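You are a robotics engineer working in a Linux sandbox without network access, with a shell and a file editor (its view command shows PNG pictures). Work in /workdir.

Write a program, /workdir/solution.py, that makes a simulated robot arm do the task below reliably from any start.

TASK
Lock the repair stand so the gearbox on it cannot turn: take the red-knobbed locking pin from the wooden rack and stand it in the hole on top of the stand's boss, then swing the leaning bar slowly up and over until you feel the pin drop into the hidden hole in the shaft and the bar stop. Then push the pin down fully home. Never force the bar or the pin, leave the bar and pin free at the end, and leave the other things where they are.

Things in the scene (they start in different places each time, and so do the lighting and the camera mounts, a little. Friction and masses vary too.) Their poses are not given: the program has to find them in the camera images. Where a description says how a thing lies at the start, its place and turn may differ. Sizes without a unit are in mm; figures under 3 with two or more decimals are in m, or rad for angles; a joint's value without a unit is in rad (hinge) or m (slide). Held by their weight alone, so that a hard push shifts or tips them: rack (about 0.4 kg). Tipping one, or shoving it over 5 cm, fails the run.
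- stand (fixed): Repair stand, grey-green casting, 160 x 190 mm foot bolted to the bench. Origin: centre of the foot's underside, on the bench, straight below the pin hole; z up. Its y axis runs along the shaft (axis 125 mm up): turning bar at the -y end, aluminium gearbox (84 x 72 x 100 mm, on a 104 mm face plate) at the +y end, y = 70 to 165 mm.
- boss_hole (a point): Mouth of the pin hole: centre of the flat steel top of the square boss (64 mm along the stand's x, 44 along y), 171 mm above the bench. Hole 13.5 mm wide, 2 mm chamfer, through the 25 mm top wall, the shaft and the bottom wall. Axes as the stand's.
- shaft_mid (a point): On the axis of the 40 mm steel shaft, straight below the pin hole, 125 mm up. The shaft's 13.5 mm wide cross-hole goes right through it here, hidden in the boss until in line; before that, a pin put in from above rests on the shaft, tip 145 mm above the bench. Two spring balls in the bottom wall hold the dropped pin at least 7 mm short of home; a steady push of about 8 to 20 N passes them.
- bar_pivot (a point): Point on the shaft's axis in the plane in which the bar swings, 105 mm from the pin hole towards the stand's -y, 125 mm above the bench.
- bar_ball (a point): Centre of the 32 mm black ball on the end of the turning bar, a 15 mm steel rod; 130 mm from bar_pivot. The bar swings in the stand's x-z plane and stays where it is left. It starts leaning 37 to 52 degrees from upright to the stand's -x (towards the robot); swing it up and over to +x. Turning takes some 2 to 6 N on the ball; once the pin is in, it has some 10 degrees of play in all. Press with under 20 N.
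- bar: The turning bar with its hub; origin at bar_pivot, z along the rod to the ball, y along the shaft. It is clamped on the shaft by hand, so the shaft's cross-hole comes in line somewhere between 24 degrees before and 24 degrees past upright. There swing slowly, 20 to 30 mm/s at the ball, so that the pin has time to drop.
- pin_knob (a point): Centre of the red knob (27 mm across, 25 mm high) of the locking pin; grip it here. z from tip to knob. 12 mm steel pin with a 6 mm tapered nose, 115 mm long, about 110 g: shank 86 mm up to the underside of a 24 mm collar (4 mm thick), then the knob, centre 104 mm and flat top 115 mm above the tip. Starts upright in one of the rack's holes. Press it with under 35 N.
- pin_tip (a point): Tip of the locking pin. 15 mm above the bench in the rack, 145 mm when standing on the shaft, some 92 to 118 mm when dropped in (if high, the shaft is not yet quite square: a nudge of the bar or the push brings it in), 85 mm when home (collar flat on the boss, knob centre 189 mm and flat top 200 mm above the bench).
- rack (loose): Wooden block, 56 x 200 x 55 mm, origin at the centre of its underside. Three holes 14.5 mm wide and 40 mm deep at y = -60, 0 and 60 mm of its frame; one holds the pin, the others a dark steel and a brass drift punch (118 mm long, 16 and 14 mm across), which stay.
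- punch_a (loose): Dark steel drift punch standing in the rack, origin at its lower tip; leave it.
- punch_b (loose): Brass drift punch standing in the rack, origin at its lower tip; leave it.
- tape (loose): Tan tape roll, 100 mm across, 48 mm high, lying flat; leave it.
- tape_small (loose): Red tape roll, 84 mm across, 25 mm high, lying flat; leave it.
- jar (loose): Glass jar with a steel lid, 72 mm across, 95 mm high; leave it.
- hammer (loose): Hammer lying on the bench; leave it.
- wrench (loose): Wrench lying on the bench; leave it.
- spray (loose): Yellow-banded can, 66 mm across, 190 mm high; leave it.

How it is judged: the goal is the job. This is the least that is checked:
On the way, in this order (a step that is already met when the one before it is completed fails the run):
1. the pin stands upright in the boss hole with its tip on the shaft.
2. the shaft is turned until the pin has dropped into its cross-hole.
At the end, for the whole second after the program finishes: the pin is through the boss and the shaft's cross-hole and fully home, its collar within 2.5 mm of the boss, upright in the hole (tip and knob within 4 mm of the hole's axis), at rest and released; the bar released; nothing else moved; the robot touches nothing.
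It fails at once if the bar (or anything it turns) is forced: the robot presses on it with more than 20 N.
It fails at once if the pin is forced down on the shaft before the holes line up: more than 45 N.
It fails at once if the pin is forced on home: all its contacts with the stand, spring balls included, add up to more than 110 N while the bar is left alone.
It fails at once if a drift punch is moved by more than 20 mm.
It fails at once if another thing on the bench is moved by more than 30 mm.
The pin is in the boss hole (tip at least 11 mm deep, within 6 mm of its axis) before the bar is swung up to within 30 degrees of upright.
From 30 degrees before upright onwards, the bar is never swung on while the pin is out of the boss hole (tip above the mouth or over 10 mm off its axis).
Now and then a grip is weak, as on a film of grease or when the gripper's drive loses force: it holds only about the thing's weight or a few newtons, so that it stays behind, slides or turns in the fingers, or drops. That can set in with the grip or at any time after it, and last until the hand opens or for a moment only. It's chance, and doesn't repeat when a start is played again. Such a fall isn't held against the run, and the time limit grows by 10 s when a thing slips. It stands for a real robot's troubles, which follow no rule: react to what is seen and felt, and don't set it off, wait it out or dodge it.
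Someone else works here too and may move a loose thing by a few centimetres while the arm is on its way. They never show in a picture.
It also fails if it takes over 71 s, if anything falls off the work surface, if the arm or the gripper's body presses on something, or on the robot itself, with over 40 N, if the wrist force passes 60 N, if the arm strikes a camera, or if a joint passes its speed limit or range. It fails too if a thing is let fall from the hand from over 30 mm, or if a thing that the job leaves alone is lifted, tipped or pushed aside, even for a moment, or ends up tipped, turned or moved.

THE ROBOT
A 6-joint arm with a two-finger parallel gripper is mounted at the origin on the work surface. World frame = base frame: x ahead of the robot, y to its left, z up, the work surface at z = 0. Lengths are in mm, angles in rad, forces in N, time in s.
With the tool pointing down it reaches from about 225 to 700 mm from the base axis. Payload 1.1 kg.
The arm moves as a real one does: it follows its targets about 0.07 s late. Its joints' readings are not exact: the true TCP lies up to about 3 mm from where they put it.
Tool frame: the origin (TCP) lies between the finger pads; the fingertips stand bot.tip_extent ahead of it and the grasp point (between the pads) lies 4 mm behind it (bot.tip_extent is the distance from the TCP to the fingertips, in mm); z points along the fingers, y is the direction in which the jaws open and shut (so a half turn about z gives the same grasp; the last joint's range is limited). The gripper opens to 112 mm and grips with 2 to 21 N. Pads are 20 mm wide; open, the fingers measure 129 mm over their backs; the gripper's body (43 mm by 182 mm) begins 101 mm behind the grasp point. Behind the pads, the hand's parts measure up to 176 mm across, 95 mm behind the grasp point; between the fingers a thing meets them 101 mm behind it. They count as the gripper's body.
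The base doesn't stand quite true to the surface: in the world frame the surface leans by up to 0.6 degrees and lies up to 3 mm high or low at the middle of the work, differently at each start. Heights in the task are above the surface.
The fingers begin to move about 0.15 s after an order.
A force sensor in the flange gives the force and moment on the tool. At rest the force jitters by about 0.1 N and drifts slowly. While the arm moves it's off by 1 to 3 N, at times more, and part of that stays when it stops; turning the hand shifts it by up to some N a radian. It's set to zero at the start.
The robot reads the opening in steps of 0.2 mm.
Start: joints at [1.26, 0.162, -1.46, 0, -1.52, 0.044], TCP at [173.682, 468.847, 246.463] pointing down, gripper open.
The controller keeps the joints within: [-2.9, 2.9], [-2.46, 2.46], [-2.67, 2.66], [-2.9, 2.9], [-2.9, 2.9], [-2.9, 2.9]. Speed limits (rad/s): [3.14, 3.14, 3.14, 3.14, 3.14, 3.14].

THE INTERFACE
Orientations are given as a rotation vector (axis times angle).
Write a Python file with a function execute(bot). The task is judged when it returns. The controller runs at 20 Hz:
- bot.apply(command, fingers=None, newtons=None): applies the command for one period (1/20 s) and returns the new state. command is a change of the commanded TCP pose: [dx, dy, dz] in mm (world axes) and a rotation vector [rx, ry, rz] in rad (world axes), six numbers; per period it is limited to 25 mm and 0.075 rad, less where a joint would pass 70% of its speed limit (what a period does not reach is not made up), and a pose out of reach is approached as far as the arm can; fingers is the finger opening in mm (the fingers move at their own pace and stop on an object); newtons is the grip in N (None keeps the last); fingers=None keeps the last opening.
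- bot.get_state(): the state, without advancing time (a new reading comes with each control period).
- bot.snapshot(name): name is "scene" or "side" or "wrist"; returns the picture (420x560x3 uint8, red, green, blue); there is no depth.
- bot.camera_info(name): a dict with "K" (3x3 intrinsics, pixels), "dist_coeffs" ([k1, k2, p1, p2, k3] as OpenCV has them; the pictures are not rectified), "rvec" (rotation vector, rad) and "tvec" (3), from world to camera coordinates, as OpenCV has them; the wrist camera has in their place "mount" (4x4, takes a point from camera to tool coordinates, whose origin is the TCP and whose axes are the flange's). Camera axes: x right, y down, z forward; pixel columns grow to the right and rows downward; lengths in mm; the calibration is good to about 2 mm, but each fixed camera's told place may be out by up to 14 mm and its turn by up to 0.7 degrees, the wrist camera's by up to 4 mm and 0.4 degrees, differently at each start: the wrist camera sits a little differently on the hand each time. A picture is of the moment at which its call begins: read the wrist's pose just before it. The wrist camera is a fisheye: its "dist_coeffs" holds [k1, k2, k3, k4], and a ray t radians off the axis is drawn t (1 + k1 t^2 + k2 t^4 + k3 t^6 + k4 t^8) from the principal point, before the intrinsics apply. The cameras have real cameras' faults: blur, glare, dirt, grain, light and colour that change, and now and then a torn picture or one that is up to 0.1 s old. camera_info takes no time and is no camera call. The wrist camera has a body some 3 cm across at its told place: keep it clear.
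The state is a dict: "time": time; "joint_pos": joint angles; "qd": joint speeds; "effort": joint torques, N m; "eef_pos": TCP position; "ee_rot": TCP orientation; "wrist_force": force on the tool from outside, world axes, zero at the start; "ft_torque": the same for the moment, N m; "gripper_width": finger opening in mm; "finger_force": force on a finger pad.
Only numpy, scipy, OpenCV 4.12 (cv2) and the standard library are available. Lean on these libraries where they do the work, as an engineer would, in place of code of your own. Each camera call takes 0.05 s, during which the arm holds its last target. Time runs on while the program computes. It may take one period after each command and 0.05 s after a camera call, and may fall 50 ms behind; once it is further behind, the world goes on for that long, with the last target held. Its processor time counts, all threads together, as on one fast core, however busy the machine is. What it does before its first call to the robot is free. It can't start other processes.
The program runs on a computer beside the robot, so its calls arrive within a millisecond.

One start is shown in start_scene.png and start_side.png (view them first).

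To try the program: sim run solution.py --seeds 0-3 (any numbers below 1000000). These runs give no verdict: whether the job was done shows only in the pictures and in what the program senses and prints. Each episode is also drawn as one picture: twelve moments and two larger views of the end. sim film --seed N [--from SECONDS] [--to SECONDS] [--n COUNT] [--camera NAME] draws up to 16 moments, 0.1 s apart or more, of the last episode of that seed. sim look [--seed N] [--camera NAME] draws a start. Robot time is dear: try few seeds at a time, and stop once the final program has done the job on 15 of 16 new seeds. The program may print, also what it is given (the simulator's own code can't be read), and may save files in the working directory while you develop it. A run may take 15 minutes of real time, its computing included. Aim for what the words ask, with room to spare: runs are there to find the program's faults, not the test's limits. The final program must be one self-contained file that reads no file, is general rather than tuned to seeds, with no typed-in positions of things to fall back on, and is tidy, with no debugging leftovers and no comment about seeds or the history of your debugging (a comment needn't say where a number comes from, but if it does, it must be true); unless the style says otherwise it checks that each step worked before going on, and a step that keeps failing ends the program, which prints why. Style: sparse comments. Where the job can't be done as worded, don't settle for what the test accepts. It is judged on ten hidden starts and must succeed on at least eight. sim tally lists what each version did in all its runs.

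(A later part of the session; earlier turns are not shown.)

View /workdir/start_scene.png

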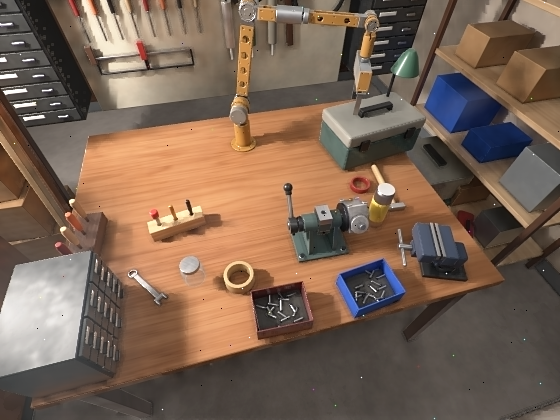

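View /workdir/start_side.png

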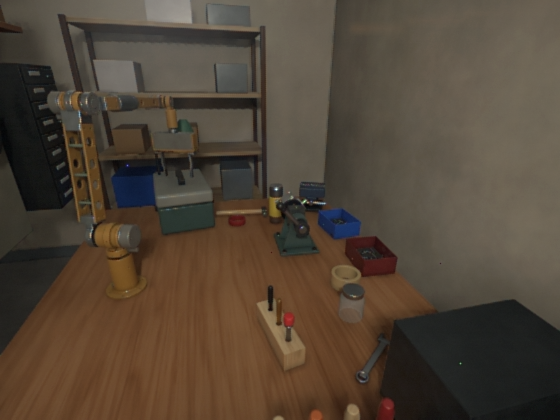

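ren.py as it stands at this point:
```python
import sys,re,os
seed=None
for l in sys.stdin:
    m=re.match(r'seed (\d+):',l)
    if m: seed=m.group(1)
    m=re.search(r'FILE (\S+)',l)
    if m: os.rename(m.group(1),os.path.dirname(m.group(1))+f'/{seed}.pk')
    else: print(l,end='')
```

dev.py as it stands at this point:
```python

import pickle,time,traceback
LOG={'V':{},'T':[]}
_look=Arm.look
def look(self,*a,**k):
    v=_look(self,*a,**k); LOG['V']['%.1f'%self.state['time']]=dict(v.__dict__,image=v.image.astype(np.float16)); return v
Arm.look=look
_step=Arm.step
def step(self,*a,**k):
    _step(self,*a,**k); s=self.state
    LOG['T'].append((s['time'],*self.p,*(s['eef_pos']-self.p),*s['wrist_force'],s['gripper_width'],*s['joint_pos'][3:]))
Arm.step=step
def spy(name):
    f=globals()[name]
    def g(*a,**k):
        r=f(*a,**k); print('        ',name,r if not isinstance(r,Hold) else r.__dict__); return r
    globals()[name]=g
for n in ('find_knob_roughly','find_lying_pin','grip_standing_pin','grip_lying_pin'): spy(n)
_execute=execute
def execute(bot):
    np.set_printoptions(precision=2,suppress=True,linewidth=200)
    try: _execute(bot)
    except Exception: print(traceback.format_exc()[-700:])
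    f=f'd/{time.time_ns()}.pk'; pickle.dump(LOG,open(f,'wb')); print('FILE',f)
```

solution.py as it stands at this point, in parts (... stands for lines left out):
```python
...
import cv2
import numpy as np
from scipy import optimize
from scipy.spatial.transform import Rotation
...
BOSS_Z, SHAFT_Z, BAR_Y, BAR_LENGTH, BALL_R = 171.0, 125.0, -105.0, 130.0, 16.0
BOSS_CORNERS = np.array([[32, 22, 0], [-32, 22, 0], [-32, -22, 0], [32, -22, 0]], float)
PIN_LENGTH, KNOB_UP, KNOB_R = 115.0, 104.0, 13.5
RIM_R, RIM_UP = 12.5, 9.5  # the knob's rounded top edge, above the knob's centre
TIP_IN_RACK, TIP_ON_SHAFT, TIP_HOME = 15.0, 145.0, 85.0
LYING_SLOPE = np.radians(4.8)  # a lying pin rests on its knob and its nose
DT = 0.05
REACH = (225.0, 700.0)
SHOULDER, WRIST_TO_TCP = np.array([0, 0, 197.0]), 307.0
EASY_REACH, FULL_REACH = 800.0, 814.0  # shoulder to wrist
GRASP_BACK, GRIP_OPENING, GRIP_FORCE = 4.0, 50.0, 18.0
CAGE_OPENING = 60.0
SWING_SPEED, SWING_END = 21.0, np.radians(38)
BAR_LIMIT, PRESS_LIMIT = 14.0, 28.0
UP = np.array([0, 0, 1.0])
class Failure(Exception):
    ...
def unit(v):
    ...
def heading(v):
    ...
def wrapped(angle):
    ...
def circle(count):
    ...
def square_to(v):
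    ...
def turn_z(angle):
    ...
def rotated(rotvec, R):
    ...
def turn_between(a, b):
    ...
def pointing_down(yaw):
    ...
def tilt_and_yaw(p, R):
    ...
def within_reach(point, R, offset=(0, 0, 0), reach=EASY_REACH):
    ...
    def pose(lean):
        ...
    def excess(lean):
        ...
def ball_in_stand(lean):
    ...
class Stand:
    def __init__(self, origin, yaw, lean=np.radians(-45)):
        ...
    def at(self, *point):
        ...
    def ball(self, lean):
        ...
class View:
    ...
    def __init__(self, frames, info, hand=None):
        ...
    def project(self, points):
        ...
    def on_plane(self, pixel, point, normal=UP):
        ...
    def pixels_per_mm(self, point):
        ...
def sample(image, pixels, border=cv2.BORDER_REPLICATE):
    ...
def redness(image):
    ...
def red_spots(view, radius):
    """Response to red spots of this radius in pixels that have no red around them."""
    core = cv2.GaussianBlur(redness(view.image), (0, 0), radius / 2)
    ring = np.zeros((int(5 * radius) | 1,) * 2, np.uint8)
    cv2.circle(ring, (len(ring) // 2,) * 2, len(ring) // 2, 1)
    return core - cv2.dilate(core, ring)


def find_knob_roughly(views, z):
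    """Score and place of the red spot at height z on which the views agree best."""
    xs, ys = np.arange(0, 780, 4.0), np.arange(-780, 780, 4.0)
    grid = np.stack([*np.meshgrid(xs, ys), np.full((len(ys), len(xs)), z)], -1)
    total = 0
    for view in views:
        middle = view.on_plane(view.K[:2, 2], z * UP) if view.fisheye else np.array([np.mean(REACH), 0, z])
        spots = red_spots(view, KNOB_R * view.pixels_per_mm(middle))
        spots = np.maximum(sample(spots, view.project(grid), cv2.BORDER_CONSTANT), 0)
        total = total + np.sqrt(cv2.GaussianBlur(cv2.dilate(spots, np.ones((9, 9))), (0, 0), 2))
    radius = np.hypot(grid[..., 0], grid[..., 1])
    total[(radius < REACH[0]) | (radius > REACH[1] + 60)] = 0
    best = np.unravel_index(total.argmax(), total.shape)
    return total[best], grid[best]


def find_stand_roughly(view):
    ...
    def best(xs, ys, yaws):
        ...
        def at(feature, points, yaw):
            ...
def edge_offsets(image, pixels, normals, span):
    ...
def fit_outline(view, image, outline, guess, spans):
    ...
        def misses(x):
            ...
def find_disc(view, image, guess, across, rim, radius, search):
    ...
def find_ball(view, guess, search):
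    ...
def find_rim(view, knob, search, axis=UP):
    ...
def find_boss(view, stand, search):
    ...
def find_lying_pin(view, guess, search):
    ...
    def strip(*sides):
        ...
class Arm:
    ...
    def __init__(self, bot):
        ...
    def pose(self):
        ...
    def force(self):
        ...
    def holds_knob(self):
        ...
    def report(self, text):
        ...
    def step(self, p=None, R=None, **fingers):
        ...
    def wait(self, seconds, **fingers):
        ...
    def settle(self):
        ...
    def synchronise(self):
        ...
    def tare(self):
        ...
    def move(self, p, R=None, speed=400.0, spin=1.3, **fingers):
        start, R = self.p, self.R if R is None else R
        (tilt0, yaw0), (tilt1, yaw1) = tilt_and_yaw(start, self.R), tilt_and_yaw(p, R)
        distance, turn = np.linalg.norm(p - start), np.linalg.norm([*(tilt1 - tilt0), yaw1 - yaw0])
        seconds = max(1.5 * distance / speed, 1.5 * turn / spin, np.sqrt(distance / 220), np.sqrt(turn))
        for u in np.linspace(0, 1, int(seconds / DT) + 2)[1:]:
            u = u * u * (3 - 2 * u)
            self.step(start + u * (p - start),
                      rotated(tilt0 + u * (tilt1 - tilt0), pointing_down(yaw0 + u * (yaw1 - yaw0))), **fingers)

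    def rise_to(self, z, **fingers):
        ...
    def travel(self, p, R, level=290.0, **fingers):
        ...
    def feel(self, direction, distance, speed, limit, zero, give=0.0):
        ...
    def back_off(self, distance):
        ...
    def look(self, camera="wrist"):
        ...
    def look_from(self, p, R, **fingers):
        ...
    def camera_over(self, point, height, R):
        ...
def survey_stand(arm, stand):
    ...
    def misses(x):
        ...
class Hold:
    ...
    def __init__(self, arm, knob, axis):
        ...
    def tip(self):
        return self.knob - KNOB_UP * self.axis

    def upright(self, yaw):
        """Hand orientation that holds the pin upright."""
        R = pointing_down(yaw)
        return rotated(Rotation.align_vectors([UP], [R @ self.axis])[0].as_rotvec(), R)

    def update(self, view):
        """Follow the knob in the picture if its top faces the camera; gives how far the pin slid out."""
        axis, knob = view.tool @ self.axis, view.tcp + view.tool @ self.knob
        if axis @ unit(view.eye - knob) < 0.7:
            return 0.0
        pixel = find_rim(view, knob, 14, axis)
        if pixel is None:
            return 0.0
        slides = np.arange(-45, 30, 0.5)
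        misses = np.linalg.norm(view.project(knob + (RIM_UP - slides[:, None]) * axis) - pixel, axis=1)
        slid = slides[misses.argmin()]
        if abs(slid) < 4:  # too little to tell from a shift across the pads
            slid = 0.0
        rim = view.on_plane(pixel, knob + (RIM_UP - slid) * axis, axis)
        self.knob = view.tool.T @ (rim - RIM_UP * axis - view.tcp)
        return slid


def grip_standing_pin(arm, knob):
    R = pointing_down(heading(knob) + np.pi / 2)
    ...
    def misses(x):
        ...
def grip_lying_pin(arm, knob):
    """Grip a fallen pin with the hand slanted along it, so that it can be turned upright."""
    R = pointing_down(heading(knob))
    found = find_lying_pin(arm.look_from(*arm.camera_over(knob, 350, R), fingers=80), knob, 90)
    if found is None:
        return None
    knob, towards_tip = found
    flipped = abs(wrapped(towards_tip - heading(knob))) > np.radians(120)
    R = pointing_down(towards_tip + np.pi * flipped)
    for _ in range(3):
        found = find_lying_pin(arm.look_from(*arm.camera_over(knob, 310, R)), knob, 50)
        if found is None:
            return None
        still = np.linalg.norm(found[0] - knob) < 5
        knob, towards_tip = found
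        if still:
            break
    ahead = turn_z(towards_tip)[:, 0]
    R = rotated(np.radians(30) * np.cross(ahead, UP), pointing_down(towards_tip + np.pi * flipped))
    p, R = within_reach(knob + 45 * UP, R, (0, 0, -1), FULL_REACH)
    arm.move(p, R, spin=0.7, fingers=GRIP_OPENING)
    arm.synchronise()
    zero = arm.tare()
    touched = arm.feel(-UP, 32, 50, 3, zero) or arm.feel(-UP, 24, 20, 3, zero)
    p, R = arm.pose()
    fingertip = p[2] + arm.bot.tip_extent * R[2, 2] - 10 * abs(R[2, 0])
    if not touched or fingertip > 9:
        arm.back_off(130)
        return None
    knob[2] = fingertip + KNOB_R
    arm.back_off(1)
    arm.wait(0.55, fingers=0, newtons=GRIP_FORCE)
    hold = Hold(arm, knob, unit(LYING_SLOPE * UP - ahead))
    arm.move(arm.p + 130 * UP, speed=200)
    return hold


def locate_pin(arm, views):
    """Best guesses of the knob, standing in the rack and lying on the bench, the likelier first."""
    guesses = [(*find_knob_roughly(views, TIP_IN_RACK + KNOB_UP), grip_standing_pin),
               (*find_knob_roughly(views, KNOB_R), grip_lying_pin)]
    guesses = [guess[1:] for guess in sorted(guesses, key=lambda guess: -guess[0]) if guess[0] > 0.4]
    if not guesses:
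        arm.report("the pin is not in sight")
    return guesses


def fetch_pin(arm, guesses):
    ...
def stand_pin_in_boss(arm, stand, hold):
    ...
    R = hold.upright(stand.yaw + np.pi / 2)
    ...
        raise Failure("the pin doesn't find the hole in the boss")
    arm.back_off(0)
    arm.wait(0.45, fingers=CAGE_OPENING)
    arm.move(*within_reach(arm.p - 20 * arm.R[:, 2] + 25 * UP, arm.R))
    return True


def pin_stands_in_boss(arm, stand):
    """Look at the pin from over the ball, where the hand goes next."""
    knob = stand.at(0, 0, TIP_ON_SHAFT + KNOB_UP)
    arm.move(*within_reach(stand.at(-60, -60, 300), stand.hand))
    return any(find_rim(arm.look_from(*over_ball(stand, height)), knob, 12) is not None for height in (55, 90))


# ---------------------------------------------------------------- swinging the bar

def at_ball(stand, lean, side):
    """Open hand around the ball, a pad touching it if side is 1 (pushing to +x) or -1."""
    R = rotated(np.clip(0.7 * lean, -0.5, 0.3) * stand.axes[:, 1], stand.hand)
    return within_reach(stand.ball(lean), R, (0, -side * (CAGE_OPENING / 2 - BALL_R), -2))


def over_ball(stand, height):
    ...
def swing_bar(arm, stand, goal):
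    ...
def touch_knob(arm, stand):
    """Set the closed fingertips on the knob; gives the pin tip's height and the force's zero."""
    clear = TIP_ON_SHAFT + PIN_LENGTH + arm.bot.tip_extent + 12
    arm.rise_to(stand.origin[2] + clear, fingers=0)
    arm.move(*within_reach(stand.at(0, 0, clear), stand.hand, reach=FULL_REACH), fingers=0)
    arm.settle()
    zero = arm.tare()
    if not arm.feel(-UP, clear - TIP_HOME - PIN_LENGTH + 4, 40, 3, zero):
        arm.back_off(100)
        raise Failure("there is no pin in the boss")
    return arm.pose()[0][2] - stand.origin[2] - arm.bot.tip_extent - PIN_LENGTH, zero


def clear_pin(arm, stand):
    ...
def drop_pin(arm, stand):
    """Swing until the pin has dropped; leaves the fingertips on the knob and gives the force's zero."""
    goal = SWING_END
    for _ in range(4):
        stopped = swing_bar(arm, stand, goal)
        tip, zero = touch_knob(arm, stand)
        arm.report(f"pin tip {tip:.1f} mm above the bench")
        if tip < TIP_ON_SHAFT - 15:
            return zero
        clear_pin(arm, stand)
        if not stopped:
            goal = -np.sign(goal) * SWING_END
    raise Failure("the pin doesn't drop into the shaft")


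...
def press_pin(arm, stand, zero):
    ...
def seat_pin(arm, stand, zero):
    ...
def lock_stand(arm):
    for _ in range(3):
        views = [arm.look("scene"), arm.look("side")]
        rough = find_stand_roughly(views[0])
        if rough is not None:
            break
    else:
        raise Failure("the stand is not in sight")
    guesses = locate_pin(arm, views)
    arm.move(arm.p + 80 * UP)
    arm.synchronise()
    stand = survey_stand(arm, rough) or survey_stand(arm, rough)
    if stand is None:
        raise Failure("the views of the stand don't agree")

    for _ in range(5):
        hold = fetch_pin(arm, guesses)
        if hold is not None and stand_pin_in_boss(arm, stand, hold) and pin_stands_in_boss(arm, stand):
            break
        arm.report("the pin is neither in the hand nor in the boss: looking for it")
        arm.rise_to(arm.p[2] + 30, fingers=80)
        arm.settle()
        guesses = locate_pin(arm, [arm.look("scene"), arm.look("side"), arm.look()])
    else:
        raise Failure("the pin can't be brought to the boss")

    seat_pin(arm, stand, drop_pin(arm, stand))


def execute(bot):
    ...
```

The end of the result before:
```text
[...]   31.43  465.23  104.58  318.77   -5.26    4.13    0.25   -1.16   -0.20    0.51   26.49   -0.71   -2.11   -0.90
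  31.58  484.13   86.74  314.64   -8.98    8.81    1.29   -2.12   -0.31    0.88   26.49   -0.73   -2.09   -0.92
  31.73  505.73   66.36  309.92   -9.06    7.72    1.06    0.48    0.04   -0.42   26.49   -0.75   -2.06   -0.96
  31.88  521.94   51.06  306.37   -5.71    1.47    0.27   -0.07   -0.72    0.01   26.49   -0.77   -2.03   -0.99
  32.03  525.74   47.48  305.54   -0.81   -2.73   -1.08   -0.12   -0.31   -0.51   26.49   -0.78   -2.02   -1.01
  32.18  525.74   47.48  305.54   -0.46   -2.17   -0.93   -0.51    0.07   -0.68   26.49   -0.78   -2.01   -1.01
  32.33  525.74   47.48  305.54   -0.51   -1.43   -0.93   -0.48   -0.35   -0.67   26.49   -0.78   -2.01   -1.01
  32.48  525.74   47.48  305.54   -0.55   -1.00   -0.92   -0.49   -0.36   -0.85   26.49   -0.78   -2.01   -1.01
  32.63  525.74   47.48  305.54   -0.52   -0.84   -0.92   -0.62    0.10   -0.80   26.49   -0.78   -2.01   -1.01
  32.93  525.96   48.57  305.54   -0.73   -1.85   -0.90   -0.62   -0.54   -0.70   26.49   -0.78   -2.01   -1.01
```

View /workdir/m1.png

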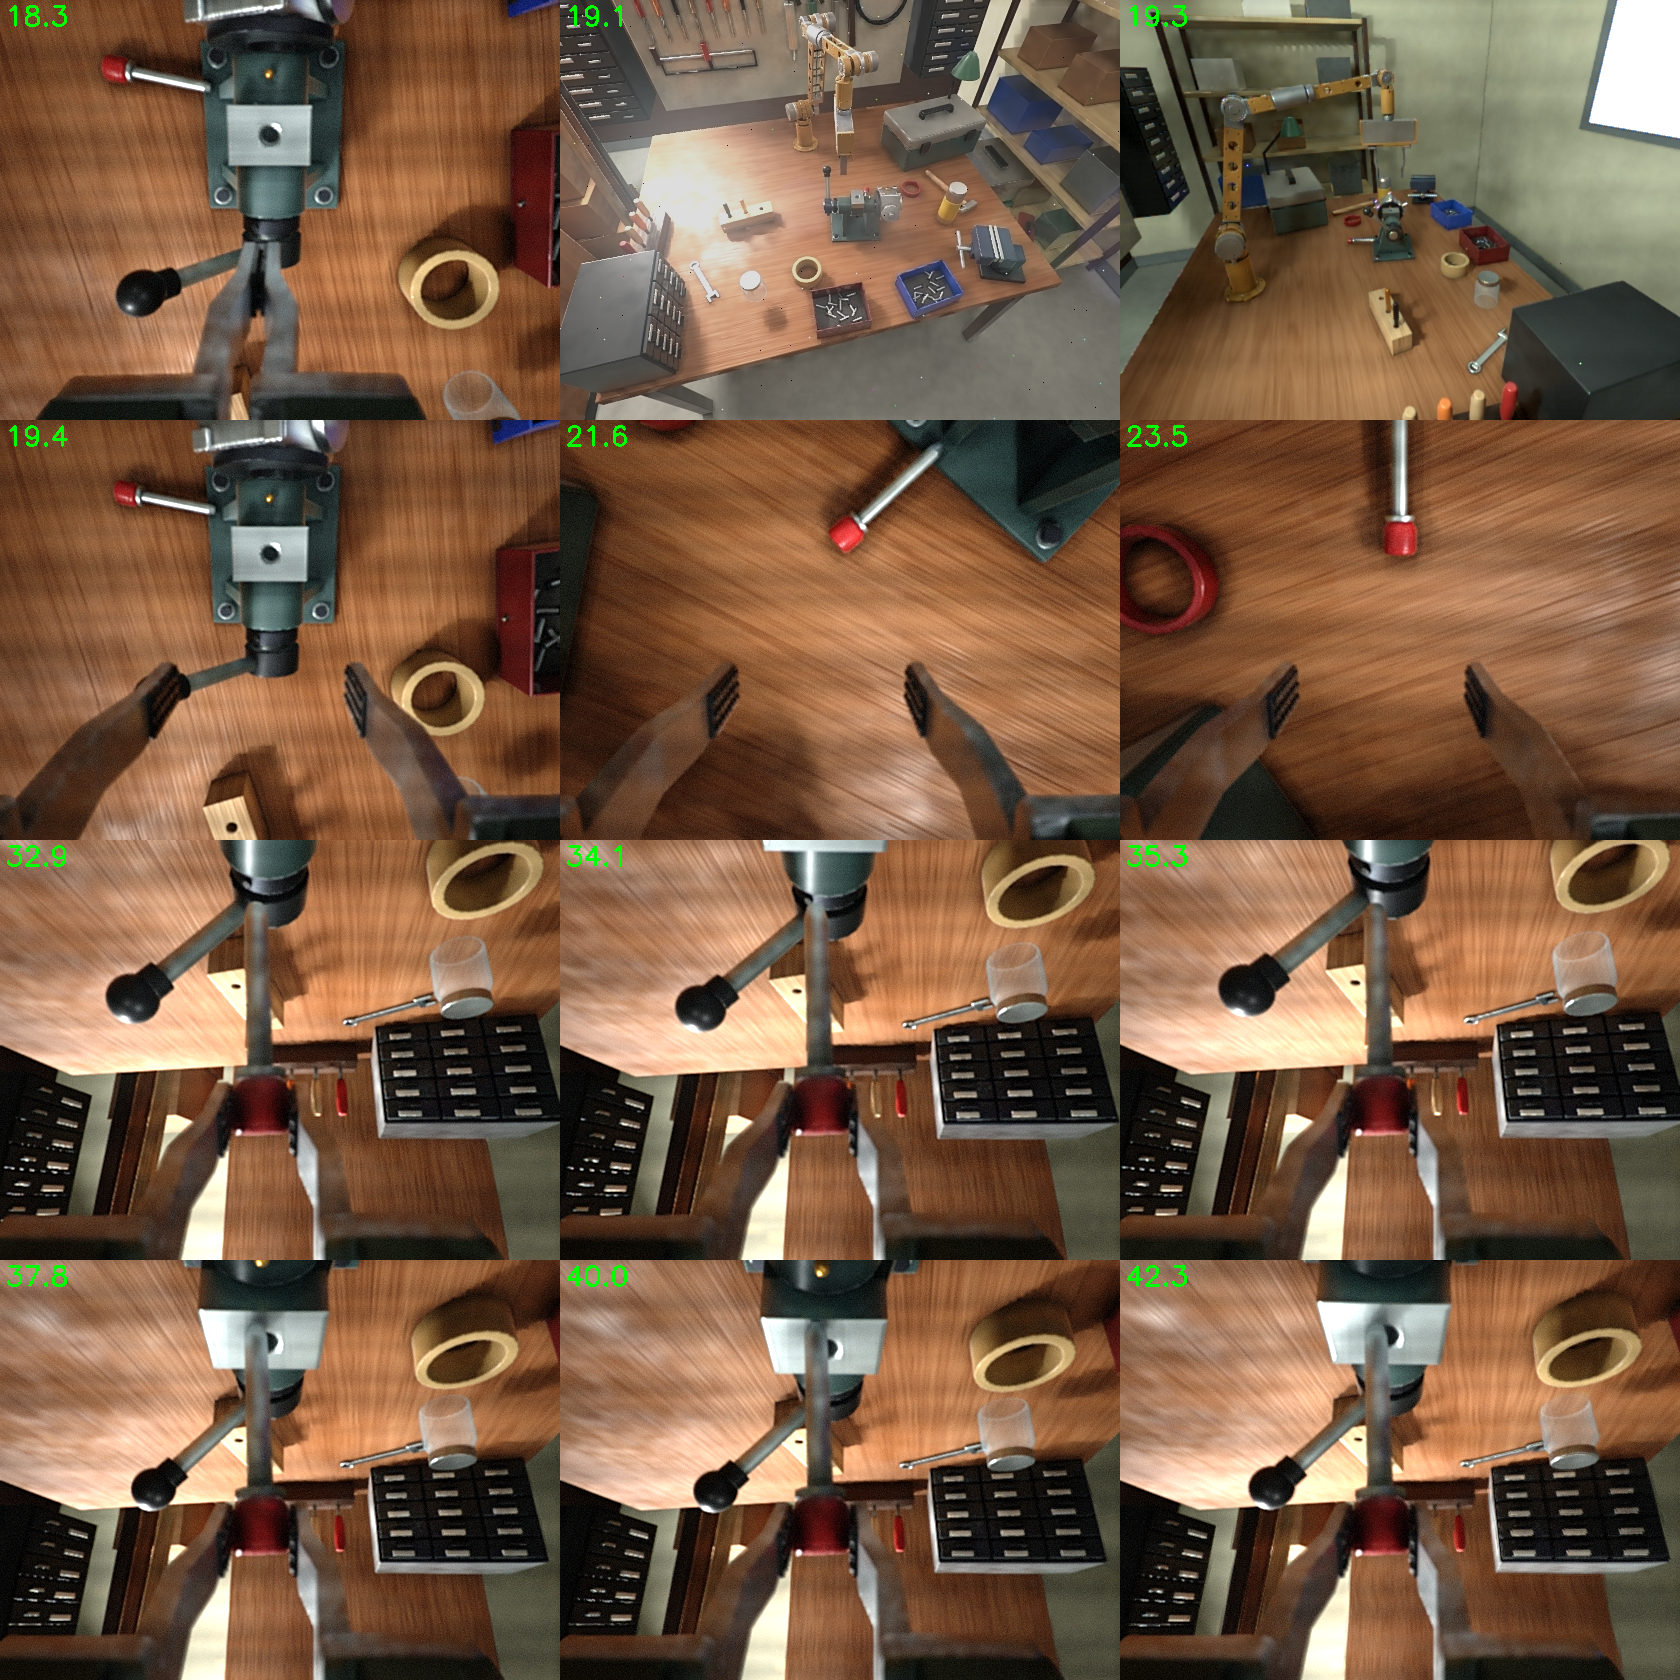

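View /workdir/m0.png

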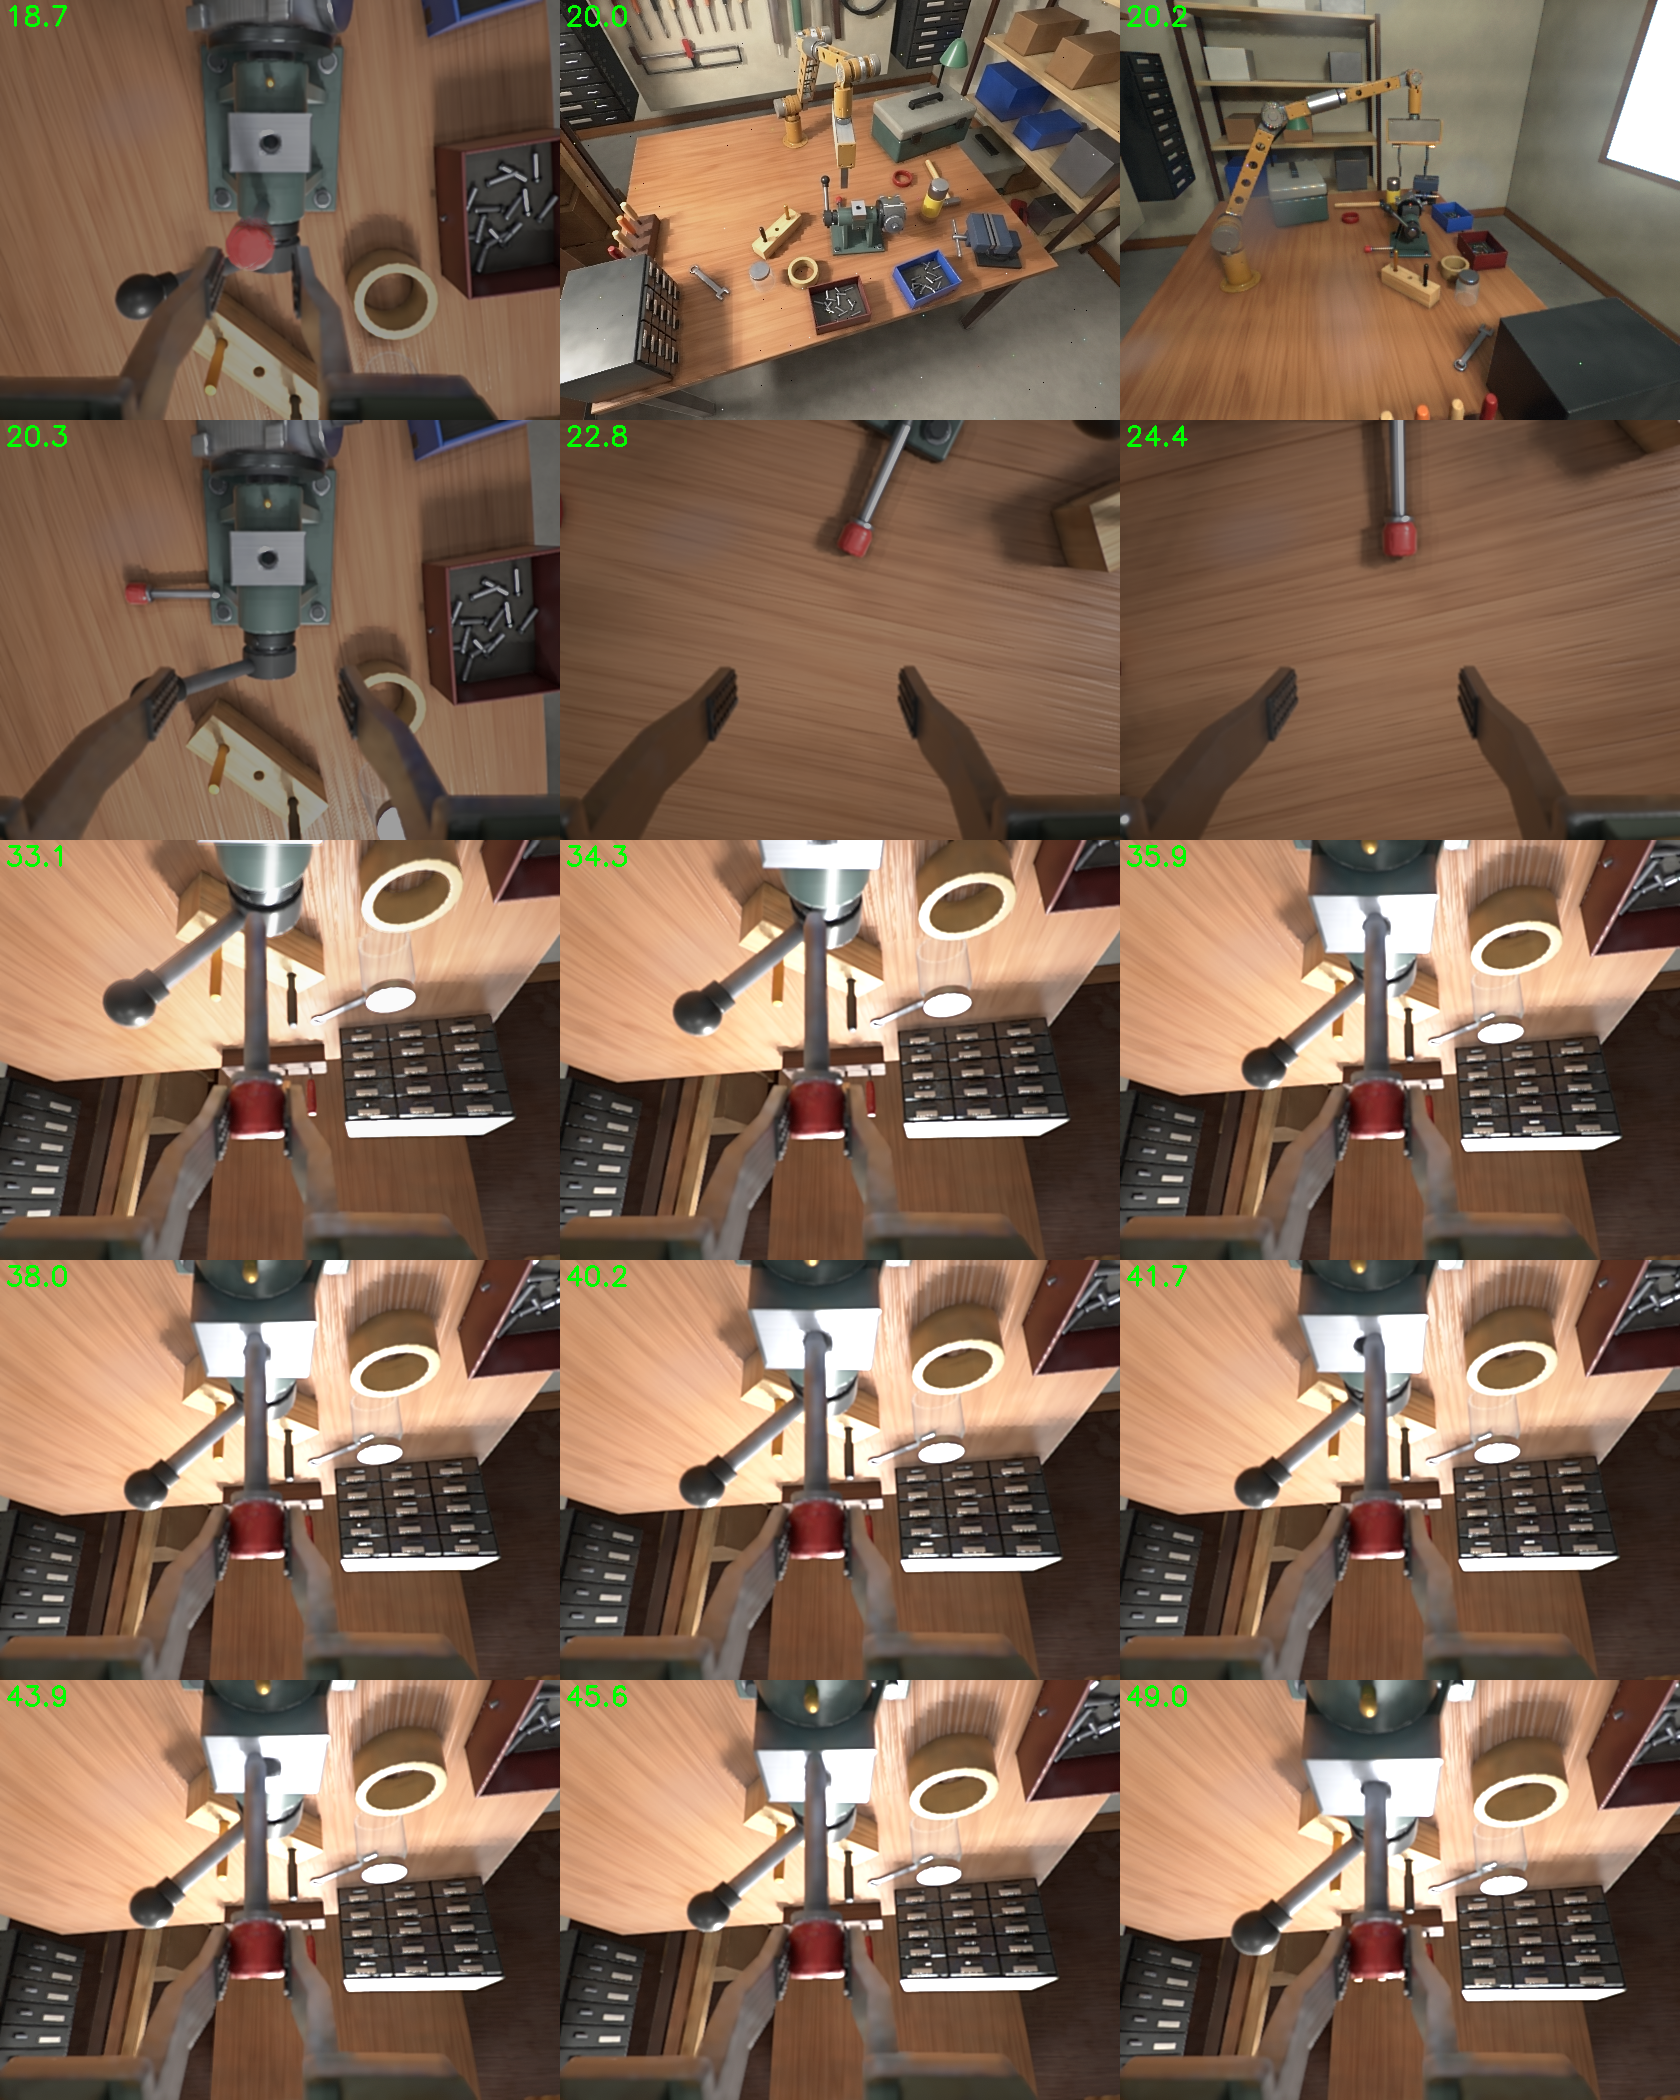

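```bash
cd /workdir; python3 - <<'E'
s=open('solution.py').read()
def rep(a,b):
    global s
    assert s.count(a)==1,(s.count(a),a)
    s=s.replace(a,b)
def between(a,b,new):
    global s
    i=s.index(a);j=s.index(b,i);s=s[:i]+new+s[j:]
rep('''        for u in np.linspace(0, 1, int(seconds / DT) + 2)[1:]:
''','''        limit = np.linalg.norm(self.force()) + 12
        for u in np.linspace(0, 1, int(seconds / DT) + 2)[1:]:
            if np.linalg.norm(self.force()) > limit:
                self.step(self.pose()[0])
                raise Failure("the hand ran into something")
''')
rep('''def find_knob_roughly(views, z):
    """Score and place of the red spot at height z on which the views agree best."""''','''def find_knob_roughly(views, z, near=None):
    """Score and place of the red spot at height z on which the views agree best."""''')
rep('''    best = np.unravel_index(total.argmax()''','''    if near is not None:
        total[np.linalg.norm(grid - near, axis=-1) > 100] = 0
    best = np.unravel_index(total.argmax()''')
rep('''    def update(self, view):
        """Follow the knob in the picture if its top faces the camera; gives how far the pin slid out."""''','''    def update(self, view, slides):
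        """Follow the knob if its top faces the camera; gives which of the slides out of the hand it made."""''')
rep("        slides = np.arange(-45, 30, 0.5)\n","")
between("    R = pointing_down(heading(knob))\n    found","    arm.synchronise()\n    zero",'''    view = arm.look_from(*arm.camera_over(knob, 440, pointing_down(heading(knob) + np.pi / 2)), fingers=80)
    found = find_lying_pin(view, knob, 90)
    if found is None:
        return None
    knob, towards_tip = found
    flipped = abs(wrapped(towards_tip - heading(knob))) > np.radians(120)
    R = pointing_down(towards_tip + np.pi * flipped)
    for _ in range(3):
        found = find_lying_pin(arm.look_from(*arm.camera_over(knob + 30 * R[:, 0], 430, R)), knob, 50)
        if found is None:
            return None
        still = np.linalg.norm(found[0] - knob) < 5
        knob, towards_tip = found
        if still:
            break
    ahead = turn_z(towards_tip)[:, 0]
    R = rotated(np.radians(30) * np.cross(ahead, UP), pointing_down(towards_tip + np.pi * flipped))
    arm.move(*within_reach(knob + 45 * UP, R, (0, 0, -1), FULL_REACH), speed=250, spin=0.7, fingers=GRIP_OPENING)
''')
rep('''    arm.move(arm.p + 130 * UP, speed=200)
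''','''    arm.move(arm.p + 60 * UP, speed=200)
''')
between("def locate_pin","def pin_stands_in_boss",'''def fetch_pin(arm, views, rack):
    """Find the pin, standing near `rack` or lying on the bench, and pick it up; None if that fails."""
    standing, in_rack = find_knob_roughly(views, TIP_IN_RACK + KNOB_UP, rack)
    lying, on_bench = find_knob_roughly(views, KNOB_R)
    if max(standing, lying) < 0.4:
        return None
    hold = grip_standing_pin(arm, in_rack) if standing > 0.85 * lying else grip_lying_pin(arm, on_bench)
    return hold if arm.holds_knob() else None


# ---------------------------------------------------------------- standing it in the boss

def put_pin_in_boss(arm, stand, hold):
    """Carry the pin to the boss and let go of it on the shaft; False if it is lost before it gets there."""
    R = hold.upright(stand.yaw + np.pi / 2)
    slant = R[:, 2] @ stand.axes[:, 1]
    if abs(slant) < 0.3:
        viewpoint = (0, -55, BOSS_Z + 30)
        tries = [(0, 0), (0, 5), (0, -5), (5, 0), (-5, 0), (0, 10), (0, -10), (5, 7), (-5, -7), (-5, 7), (5, -7)]
    else:
        # A fallen pin may have lain with its tip propped up, which leaves the tip behind the hand.
        viewpoint = (-50, 15, BOSS_Z + 35) if slant < 0 else (-115, -35, BOSS_Z + 45)
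        tries = [(0, 0), (0, 6), (0, 12), (0, -6), (0, 18)] + [(x, y) for y in (3, 10) for x in (5, -5)]
        tries = [(x, y * np.sign(slant)) for x, y in tries]

    # The way in passes over the ball and then beside it, from the stand's -x.
    arm.rise_to(370)
    if not arm.holds_knob():
        return False
    arm.move(*within_reach(stand.at(-140, 5, 268), R, hold.tip))
    if not arm.holds_knob():
        return False
    arm.move(*within_reach(stand.at(-90, -5, BOSS_Z + 45), R, hold.tip))
    view = arm.look_from(*within_reach(stand.at(*viewpoint), R, hold.tip, FULL_REACH))
    if not arm.holds_knob():
        return False
    slid = hold.update(view, np.arange(0, 30, 0.5))
    if slid:
        arm.report(f"the pin has slid {slid:.0f} mm in the fingers")
    hole, boss = stand.at(0, 0, BOSS_Z), find_boss(view, stand, 12)
    if boss is not None:
        hole = view.on_plane(boss[0], hole)

    bore = BOSS_Z - TIP_ON_SHAFT
    for x, y in tries:
        arm.move(*within_reach(hole + stand.axes @ [x, y, 9], R, hold.tip, FULL_REACH), speed=200)
        arm.settle()
        if not arm.holds_knob():
            break
        arm.feel(-UP, 9 + bore + 8, 20, 4, arm.tare(), give=0.25)
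        view = arm.look()
        if not arm.holds_knob():
            break
        hold.update(view, np.arange(-45, 0.1, 0.5))
        depth = (hole - view.tcp - view.tool @ hold.tip)[2]
        arm.report(f"pin tip {depth:.1f} mm into the boss")
        if depth > bore - 10:
            break
        arm.back_off(max(depth, 0) + 7)
    else:
        raise Failure("the pin doesn't find the hole in the boss")
    arm.back_off(0)
    arm.wait(0.45, fingers=CAGE_OPENING)
    arm.move(*within_reach(arm.p - 20 * arm.R[:, 2] + 25 * UP, arm.R))
    return True


''')
between("def pin_stands_in_boss","# ------",'''def pin_stands_in_boss(arm, stand):
    """Look at the pin from over the ball, where the hand goes next; if in doubt, feel for it."""
    arm.move(*within_reach(stand.at(-60, -60, 300), stand.hand))
    if find_rim(arm.look_from(*over_ball(stand, 55)), stand.at(0, 0, TIP_ON_SHAFT + KNOB_UP), 12) is not None:
        return True
    tip, _ = touch_knob(arm, stand)
    clear_pin(arm, stand)
    return tip is not None and abs(tip - TIP_ON_SHAFT) < 10


''')
rep('''gives the pin tip's height and the force's zero."""''','''gives the pin tip's height, or None, and the force's zero."""''')
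rep('''        arm.back_off(100)
        raise Failure("there is no pin in the boss")
''','''        return None, zero
''')
rep('''        arm.report(f"pin tip {tip:.1f} mm above''','''        if tip is None:
            clear_pin(arm, stand)
            raise Failure("the pin is no longer in the boss")
        arm.report(f"pin tip {tip:.1f} mm above''')
rep('''    guesses = locate_pin(arm, views)
''','''    _, rack = find_knob_roughly(views, TIP_IN_RACK + KNOB_UP)
''')
between("        hold = fetch_pin(arm, guesses)","    else:\n        raise Failure(\"the pin can't",'''        hold = fetch_pin(arm, views, rack)
        if hold is not None and put_pin_in_boss(arm, stand, hold) and pin_stands_in_boss(arm, stand):
            break
        arm.report("the pin is neither in the hand nor in the boss: looking for it")
        arm.rise_to(min(arm.p[2] + 40, 370), fingers=80)
        arm.wait(0.5, fingers=80)
        views = [arm.look("scene"), arm.look("side"), arm.look()]
''')
open('solution.py','w').write(s)
E
sed -i "s/'grip_lying_pin')/'grip_lying_pin','find_boss')/" dev.py
cat solution.py dev.py drop.py > p6.py; sim run p6.py --seeds 12-17 | python3 ren.py
```

```text
seed 12: ran (56.93 s, 0.18 s of it while the program computed)
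  peaks (forces smoothed over 0.04 s; joint_speed as a share of its limit): {'wrist_N': 23.47, 'joint_speed': 0.44}
  printed:
             find_knob_roughly (np.float32(0.99295354), array([ 412., -236.,  119.]))
             find_boss (array([219.81, 115.56]), np.float64(-0.20311435424837346))
             find_boss (array([339.99, 105.25]), np.float64(-0.1999065801824933))
      6.7 s  stand at [537.3 102.9   1.2], turned -11.5 deg, bar at -41.8 deg
             find_knob_roughly (np.float32(0.99295354), array([ 412., -236.,  119.]))
             find_knob_roughly (np.float32(0.6644869), array([428. , -96. ,  13.5]))
             grip_standing_pin {'knob': array([-0.16,  0.  , -5.11]), 'axis': array([-0.,  0., -1.])}
    DROP 15.3833 [407.26 -65.15 369.09]
     16.1 s  the pin is neither in the hand nor in the boss: looking for it
             find_knob_roughly (np.float32(0.3258933), array([ 440., -304.,  119.]))
             find_knob_roughly (np.float32(1.5226421), array([392. , 200. ,  13.5]))
             find_lying_pin (array([397.45, 193.78,  13.5 ]), np.float64(-1.5184364492350666))
             find_lying_pin (array([397.79, 194.92,  13.5 ]), np.float64(-1.5358897417550097))
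             grip_lying_pin {'knob': array([-0.86,  0.  , -2.01]), 'axis': array([-0.82,  0.  , -0.57])}
             find_boss (array([346.53,  54.03]), np.float64(-0.21372138170025556))
     37.9 s  pin tip 28.0 mm into the boss
     47.0 s  bar stopped at -7.0 deg, pushed with up to 7.0 N
     50.4 s  pin tip 94.0 mm above the bench
     55.6 s  collar -0.1 mm above the boss
     55.6 s  done: the stand is locked
seed 13: ran (59.79 s, 0.24 s of it while the program computed)
  peaks (forces smoothed over 0.04 s; joint_speed as a share of its limit): {'wrist_N': 21.75, 'joint_speed': 0.46}
  printed:
             find_knob_roughly (np.float32(1.2263076), array([ 400., -224.,  119.]))
             find_boss (array([236.53,  88.98]), np.float64(-0.16243198233593112))
             find_boss (array([343.13, 100.59]), np.float64(-0.15562551307847755))
      6.5 s  stand at [620.4 224.6   2.4], turned -9.0 deg, bar at -37.0 deg
             find_knob_roughly (np.float32(1.2263076), array([ 400., -224.,  119.]))
             find_knob_roughly (np.float32(0.67917913), array([416. , -92. ,  13.5]))
             grip_standing_pin {'knob': array([-0.25,  0.  , -5.06]), 'axis': array([-0.,  0., -1.])}
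     14.6 s  the pin is neither in the hand nor in the boss: looking for it
             find_knob_roughly (np.float32(1.7840537), array([ 400., -228.,  119.]))
             find_knob_roughly (np.float32(0.68553156), array([424. , -84. ,  13.5]))
    DROP 18.1917 [ 398.73 -232.67  154.  ]
             grip_standing_pin None
     20.0 s  the pin is neither in the hand nor in the boss: looking for it
             find_knob_roughly (np.float32(1.8077176), array([ 400., -228.,  119.]))
             find_knob_roughly (np.float32(0.6964077), array([420. , -76. ,  13.5]))
             grip_standing_pin {'knob': array([-0.4 ,  0.  , -5.05]), 'axis': array([-0.,  0., -1.])}
             find_boss (array([275.22, 139.07]), np.float64(-0.1449094384814789))
     36.6 s  pin tip 30.9 mm into the boss
     48.9 s  bar stopped at 28.4 deg, pushed with up to 5.5 N
     52.9 s  pin tip 92.9 mm above the bench
     58.5 s  collar -0.0 mm above the boss
     58.5 s  done: the stand is locked
seed 14: ran (57.23 s, 0.13 s of it while the program computed)
  peaks (forces smoothed over 0.04 s; joint_speed as a share of its limit): {'wrist_N': 12.09, 'joint_speed': 0.46}
  printed:
             find_knob_roughly (np.float32(1.2037008), array([ 584., -268.,  119.]))
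             find_boss (array([234.55, 107.11]), np.float64(0.20202833594167066))
             find_boss (array([343.66, 107.28]), np.float64(0.19187141267170318))
      6.4 s  stand at [550.   25.5   0.3], turned 11.4 deg, bar at -44.8 deg
             find_knob_roughly (np.float32(1.2037008), array([ 584., -268.,  119.]))
             find_knob_roughly (np.float32(0.68081796), array([ 640. , -124. ,   13.5]))
             grip_standing_pin {'knob': array([-1.07,  0.  , -4.15]), 'axis': array([ 0.,  0., -1.])}
    DROP 15.8833 [461.5    3.98 317.18]
     17.0 s  the pin is neither in the hand nor in the boss: looking for it
             find_knob_roughly (np.float32(0.21120842), array([ 600., -204.,  119.]))
             find_knob_roughly (np.float32(1.4408057), array([424. , -16. ,  13.5]))
             find_lying_pin (array([429.67, -12.96,  13.5 ]), np.float64(0.3141592653589793))
             find_lying_pin (array([429.44, -12.66,  13.5 ]), np.float64(0.3141592653589793))
             grip_lying_pin {'knob': array([-0.37,  0.  , -1.77]), 'axis': array([-0.82,  0.  , -0.57])}
             find_boss (array([347.21,  58.49]), np.float64(0.20442510162768757))
     33.8 s  pin tip 3.5 mm into the boss
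     36.5 s  pin tip 17.1 mm into the boss
     50.4 s  bar swung at 37.8 deg, pushed with up to 3.2 N
     55.9 s  giving up: the pin is no longer in the boss
seed 15: ran (56.38 s, 0.12 s of it while the program computed)
  peaks (forces smoothed over 0.04 s; joint_speed as a share of its limit): {'wrist_N': 6.32, 'joint_speed': 0.46}
  printed:
             find_knob_roughly (np.float32(1.0943658), array([ 460., -256.,  119.]))
             find_boss (array([225.18, 100.48]), np.float64(-0.3027671842822602))
             find_boss (array([338.21, 110.83]), np.float64(-0.28803057766309875))
      6.8 s  stand at [579.3  48.   -0.4], turned -16.8 deg, bar at -43.7 deg
             find_knob_roughly (np.float32(1.0943658), array([ 460., -256.,  119.]))
             find_knob_roughly (np.float32(0.6523647), array([ 492. , -124. ,   13.5]))
             grip_standing_pin {'knob': array([ 0.27,  0.  , -5.13]), 'axis': array([-0.,  0., -1.])}
    DROP 16.875 [488.28  70.68 318.29]
     18.6 s  the pin is neither in the hand nor in the boss: looking for it
             find_knob_roughly (np.float32(0.11445197), array([ 440., -240.,  119.]))
             find_knob_roughly (np.float32(1.5096707), array([396. , 116. ,  13.5]))
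             find_lying_pin (array([398.46, 113.86,  13.5 ]), np.float64(-0.43633231299858216))
             find_lying_pin (array([397.1 , 115.09,  13.5 ]), np.float64(-0.43633231299858216))
             grip_lying_pin {'knob': array([ 0.08,  0.  , -1.59]), 'axis': array([-0.82,  0.  , -0.57])}
             find_boss (array([338.75,  52.35]), np.float64(-0.2883039272222953))
     37.9 s  pin tip 2.2 mm into the boss
     40.3 s  pin tip 8.5 mm into the boss
     42.5 s  pin tip 2.2 mm into the boss
     44.6 s  pin tip 2.1 mm into the boss
     46.6 s  pin tip 2.2 mm into the boss
     48.6 s  pin tip 2.7 mm into the boss
     50.6 s  pin tip 2.2 mm into the boss
     52.5 s  pin tip 2.2 mm into the boss
     54.8 s  pin tip 2.2 mm into the boss
     55.1 s  giving up: the pin doesn't find the hole in the boss
seed 16: ran (31.32 s, 0.23 s of it while the program computed)
  peaks (forces smoothed over 0.04 s; joint_speed as a share of its limit): {'wrist_N': 2.38, 'joint_speed': 0.42}
  printed:
             find_knob_roughly (np.float32(0.96076655), array([ 644., -216.,  119.]))
             find_boss (array([230.79, 118.58]), np.float64(-0.10141048705095806))
             find_boss (array([345.28, 107.87]), np.float64(-0.11755130390139938))
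      7.1 s  stand at [578.7  11.2   2.7], turned -6.1 deg, bar at -44.8 deg
             find_knob_roughly (np.float32(0.96076655), array([ 644., -216.,  119.]))
             find_knob_roughly (np.float32(0.6301473), array([716. , -84. ,  13.5]))
             grip_standing_pin {'knob': array([-0.15,  0.  , -5.33]), 'axis': array([-0.,  0., -1.])}
    DROP 18.275 [572.87 -43.38 302.4 ]
     18.5 s  the pin is neither in the hand nor in the boss: looking for it
             find_knob_roughly (np.float32(0.2278076), array([ 688., -128.,  119.]))
             find_knob_roughly (np.float32(1.0999832), array([472. , -36. ,  13.5]))
             find_lying_pin None
             grip_lying_pin None
     21.7 s  the pin is neither in the hand nor in the boss: looking for it
             find_knob_roughly (np.float32(0.33494696), array([ 672., -120.,  119.]))
             find_knob_roughly (np.float32(1.1374445), array([472. , -36. ,  13.5]))
             find_lying_pin None
             grip_lying_pin None
     24.0 s  the pin is neither in the hand nor in the boss: looking for it
             find_knob_roughly (np.float32(0.31292617), array([ 672., -120.,  119.]))
             find_knob_roughly (np.float32(1.1259061), array([472. , -36. ,  13.5]))
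             find_lying_pin None
             grip_lying_pin None
     26.3 s  the pin is neither in the hand nor in the boss: looking for it
             find_knob_roughly (np.float32(0.32843056), array([ 672., -120.,  119.]))
             find_knob_roughly (np.float32(1.1339556), array([472. , -36. ,  13.5]))
             find_lying_pin None
             grip_lying_pin None
     28.6 s  the pin is neither in the hand nor in the boss: looking for it
     30.0 s  giving up: the pin can't be brought to the boss
seed 17: stopped at 71.00 s: out of time (71.0 s, 0.12 s of it while the program computed)
  peaks (forces smoothed over 0.04 s; joint_speed as a share of its limit): {'wrist_N': 7.43, 'joint_speed': 0.46}
  printed:
             find_knob_roughly (np.float32(1.1676574), array([ 508., -344.,  119.]))
             find_boss (array([233.23, 104.25]), np.float64(-0.09089303904319329))
             find_boss (array([338.47, 102.43]), np.float64(-0.09033933030798565))
      7.2 s  stand at [636.9 -14.    1.7], turned -5.2 deg, bar at -39.1 deg
             find_knob_roughly (np.float32(1.1676574), array([ 508., -344.,  119.]))
             find_knob_roughly (np.float32(0.60691637), array([ 540. , -212. ,   13.5]))
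             grip_standing_pin {'knob': array([ 0.42,  0.  , -5.18]), 'axis': array([-0.,  0., -1.])}
    DROP 16.075 [ 501.26 -181.54  369.29]
     16.8 s  the pin is neither in the hand nor in the boss: looking for it
             find_knob_roughly (np.float32(0.24369808), array([ 508., -244.,  119.]))
             find_knob_roughly (np.float32(1.694845), array([504. ,  88. ,  13.5]))
             find_lying_pin (array([507.21,  84.85,  13.5 ]), np.float64(-1.605702911834783))
             find_lying_pin (array([505.04,  85.84,  13.5 ]), np.float64(-1.605702911834783))
             grip_lying_pin None
     27.9 s  the pin is neither in the hand nor in the boss: looking for it
             find_knob_roughly (np.float32(0.29530945), array([ 548., -392.,  119.]))
             find_knob_roughly (np.float32(1.7057476), array([504. ,  88. ,  13.5]))
             find_lying_pin (array([507.16,  84.69,  13.5 ]), np.float64(-1.605702911834783))
             find_lying_pin (array([505.02,  85.94,  13.5 ]), np.float64(-1.605702911834783))
             grip_lying_pin None
     41.9 s  the pin is neither in the hand nor in the boss: looking for it
             find_knob_roughly (np.float32(0.34868866), array([ 508., -244.,  119.]))
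             find_knob_roughly (np.float32(1.6893356), array([500. ,  88. ,  13.5]))
             find_lying_pin (array([507.09,  84.88,  13.5 ]), np.float64(-1.605702911834783))
             find_lying_pin (array([505.03,  86.09,  13.5 ]), np.float64(-1.605702911834783))
             grip_lying_pin None
     56.0 s  the pin is neither in the hand nor in the boss: looking for it
             find_knob_roughly (np.float32(0.21367954), array([ 492., -300.,  119.]))
             find_knob_roughly (np.float32(1.7146008), array([500. ,  88. ,  13.5]))
             find_lying_pin (array([507.01,  84.84,  13.5 ]), np.float64(-1.605702911834783))
             find_lying_pin (array([504.99,  85.85,  13.5 ]), np.float64(-1.605702911834783))
             grip_lying_pin None
     70.1 s  the pin is neither in the hand nor in the boss: looking for it
seed 12 drawn, picture: /workdir/pics/film_45_12.png
seed 13 drawn, picture: /workdir/pics/film_45_13.png
seed 14 drawn, picture: /workdir/pics/film_45_14.png
seed 15 drawn, picture: /workdir/pics/film_45_15.png
seed 16 drawn, picture: /workdir/pics/film_45_16.png
seed 17 drawn, picture: /workdir/pics/film_45_17.png
6 run
```

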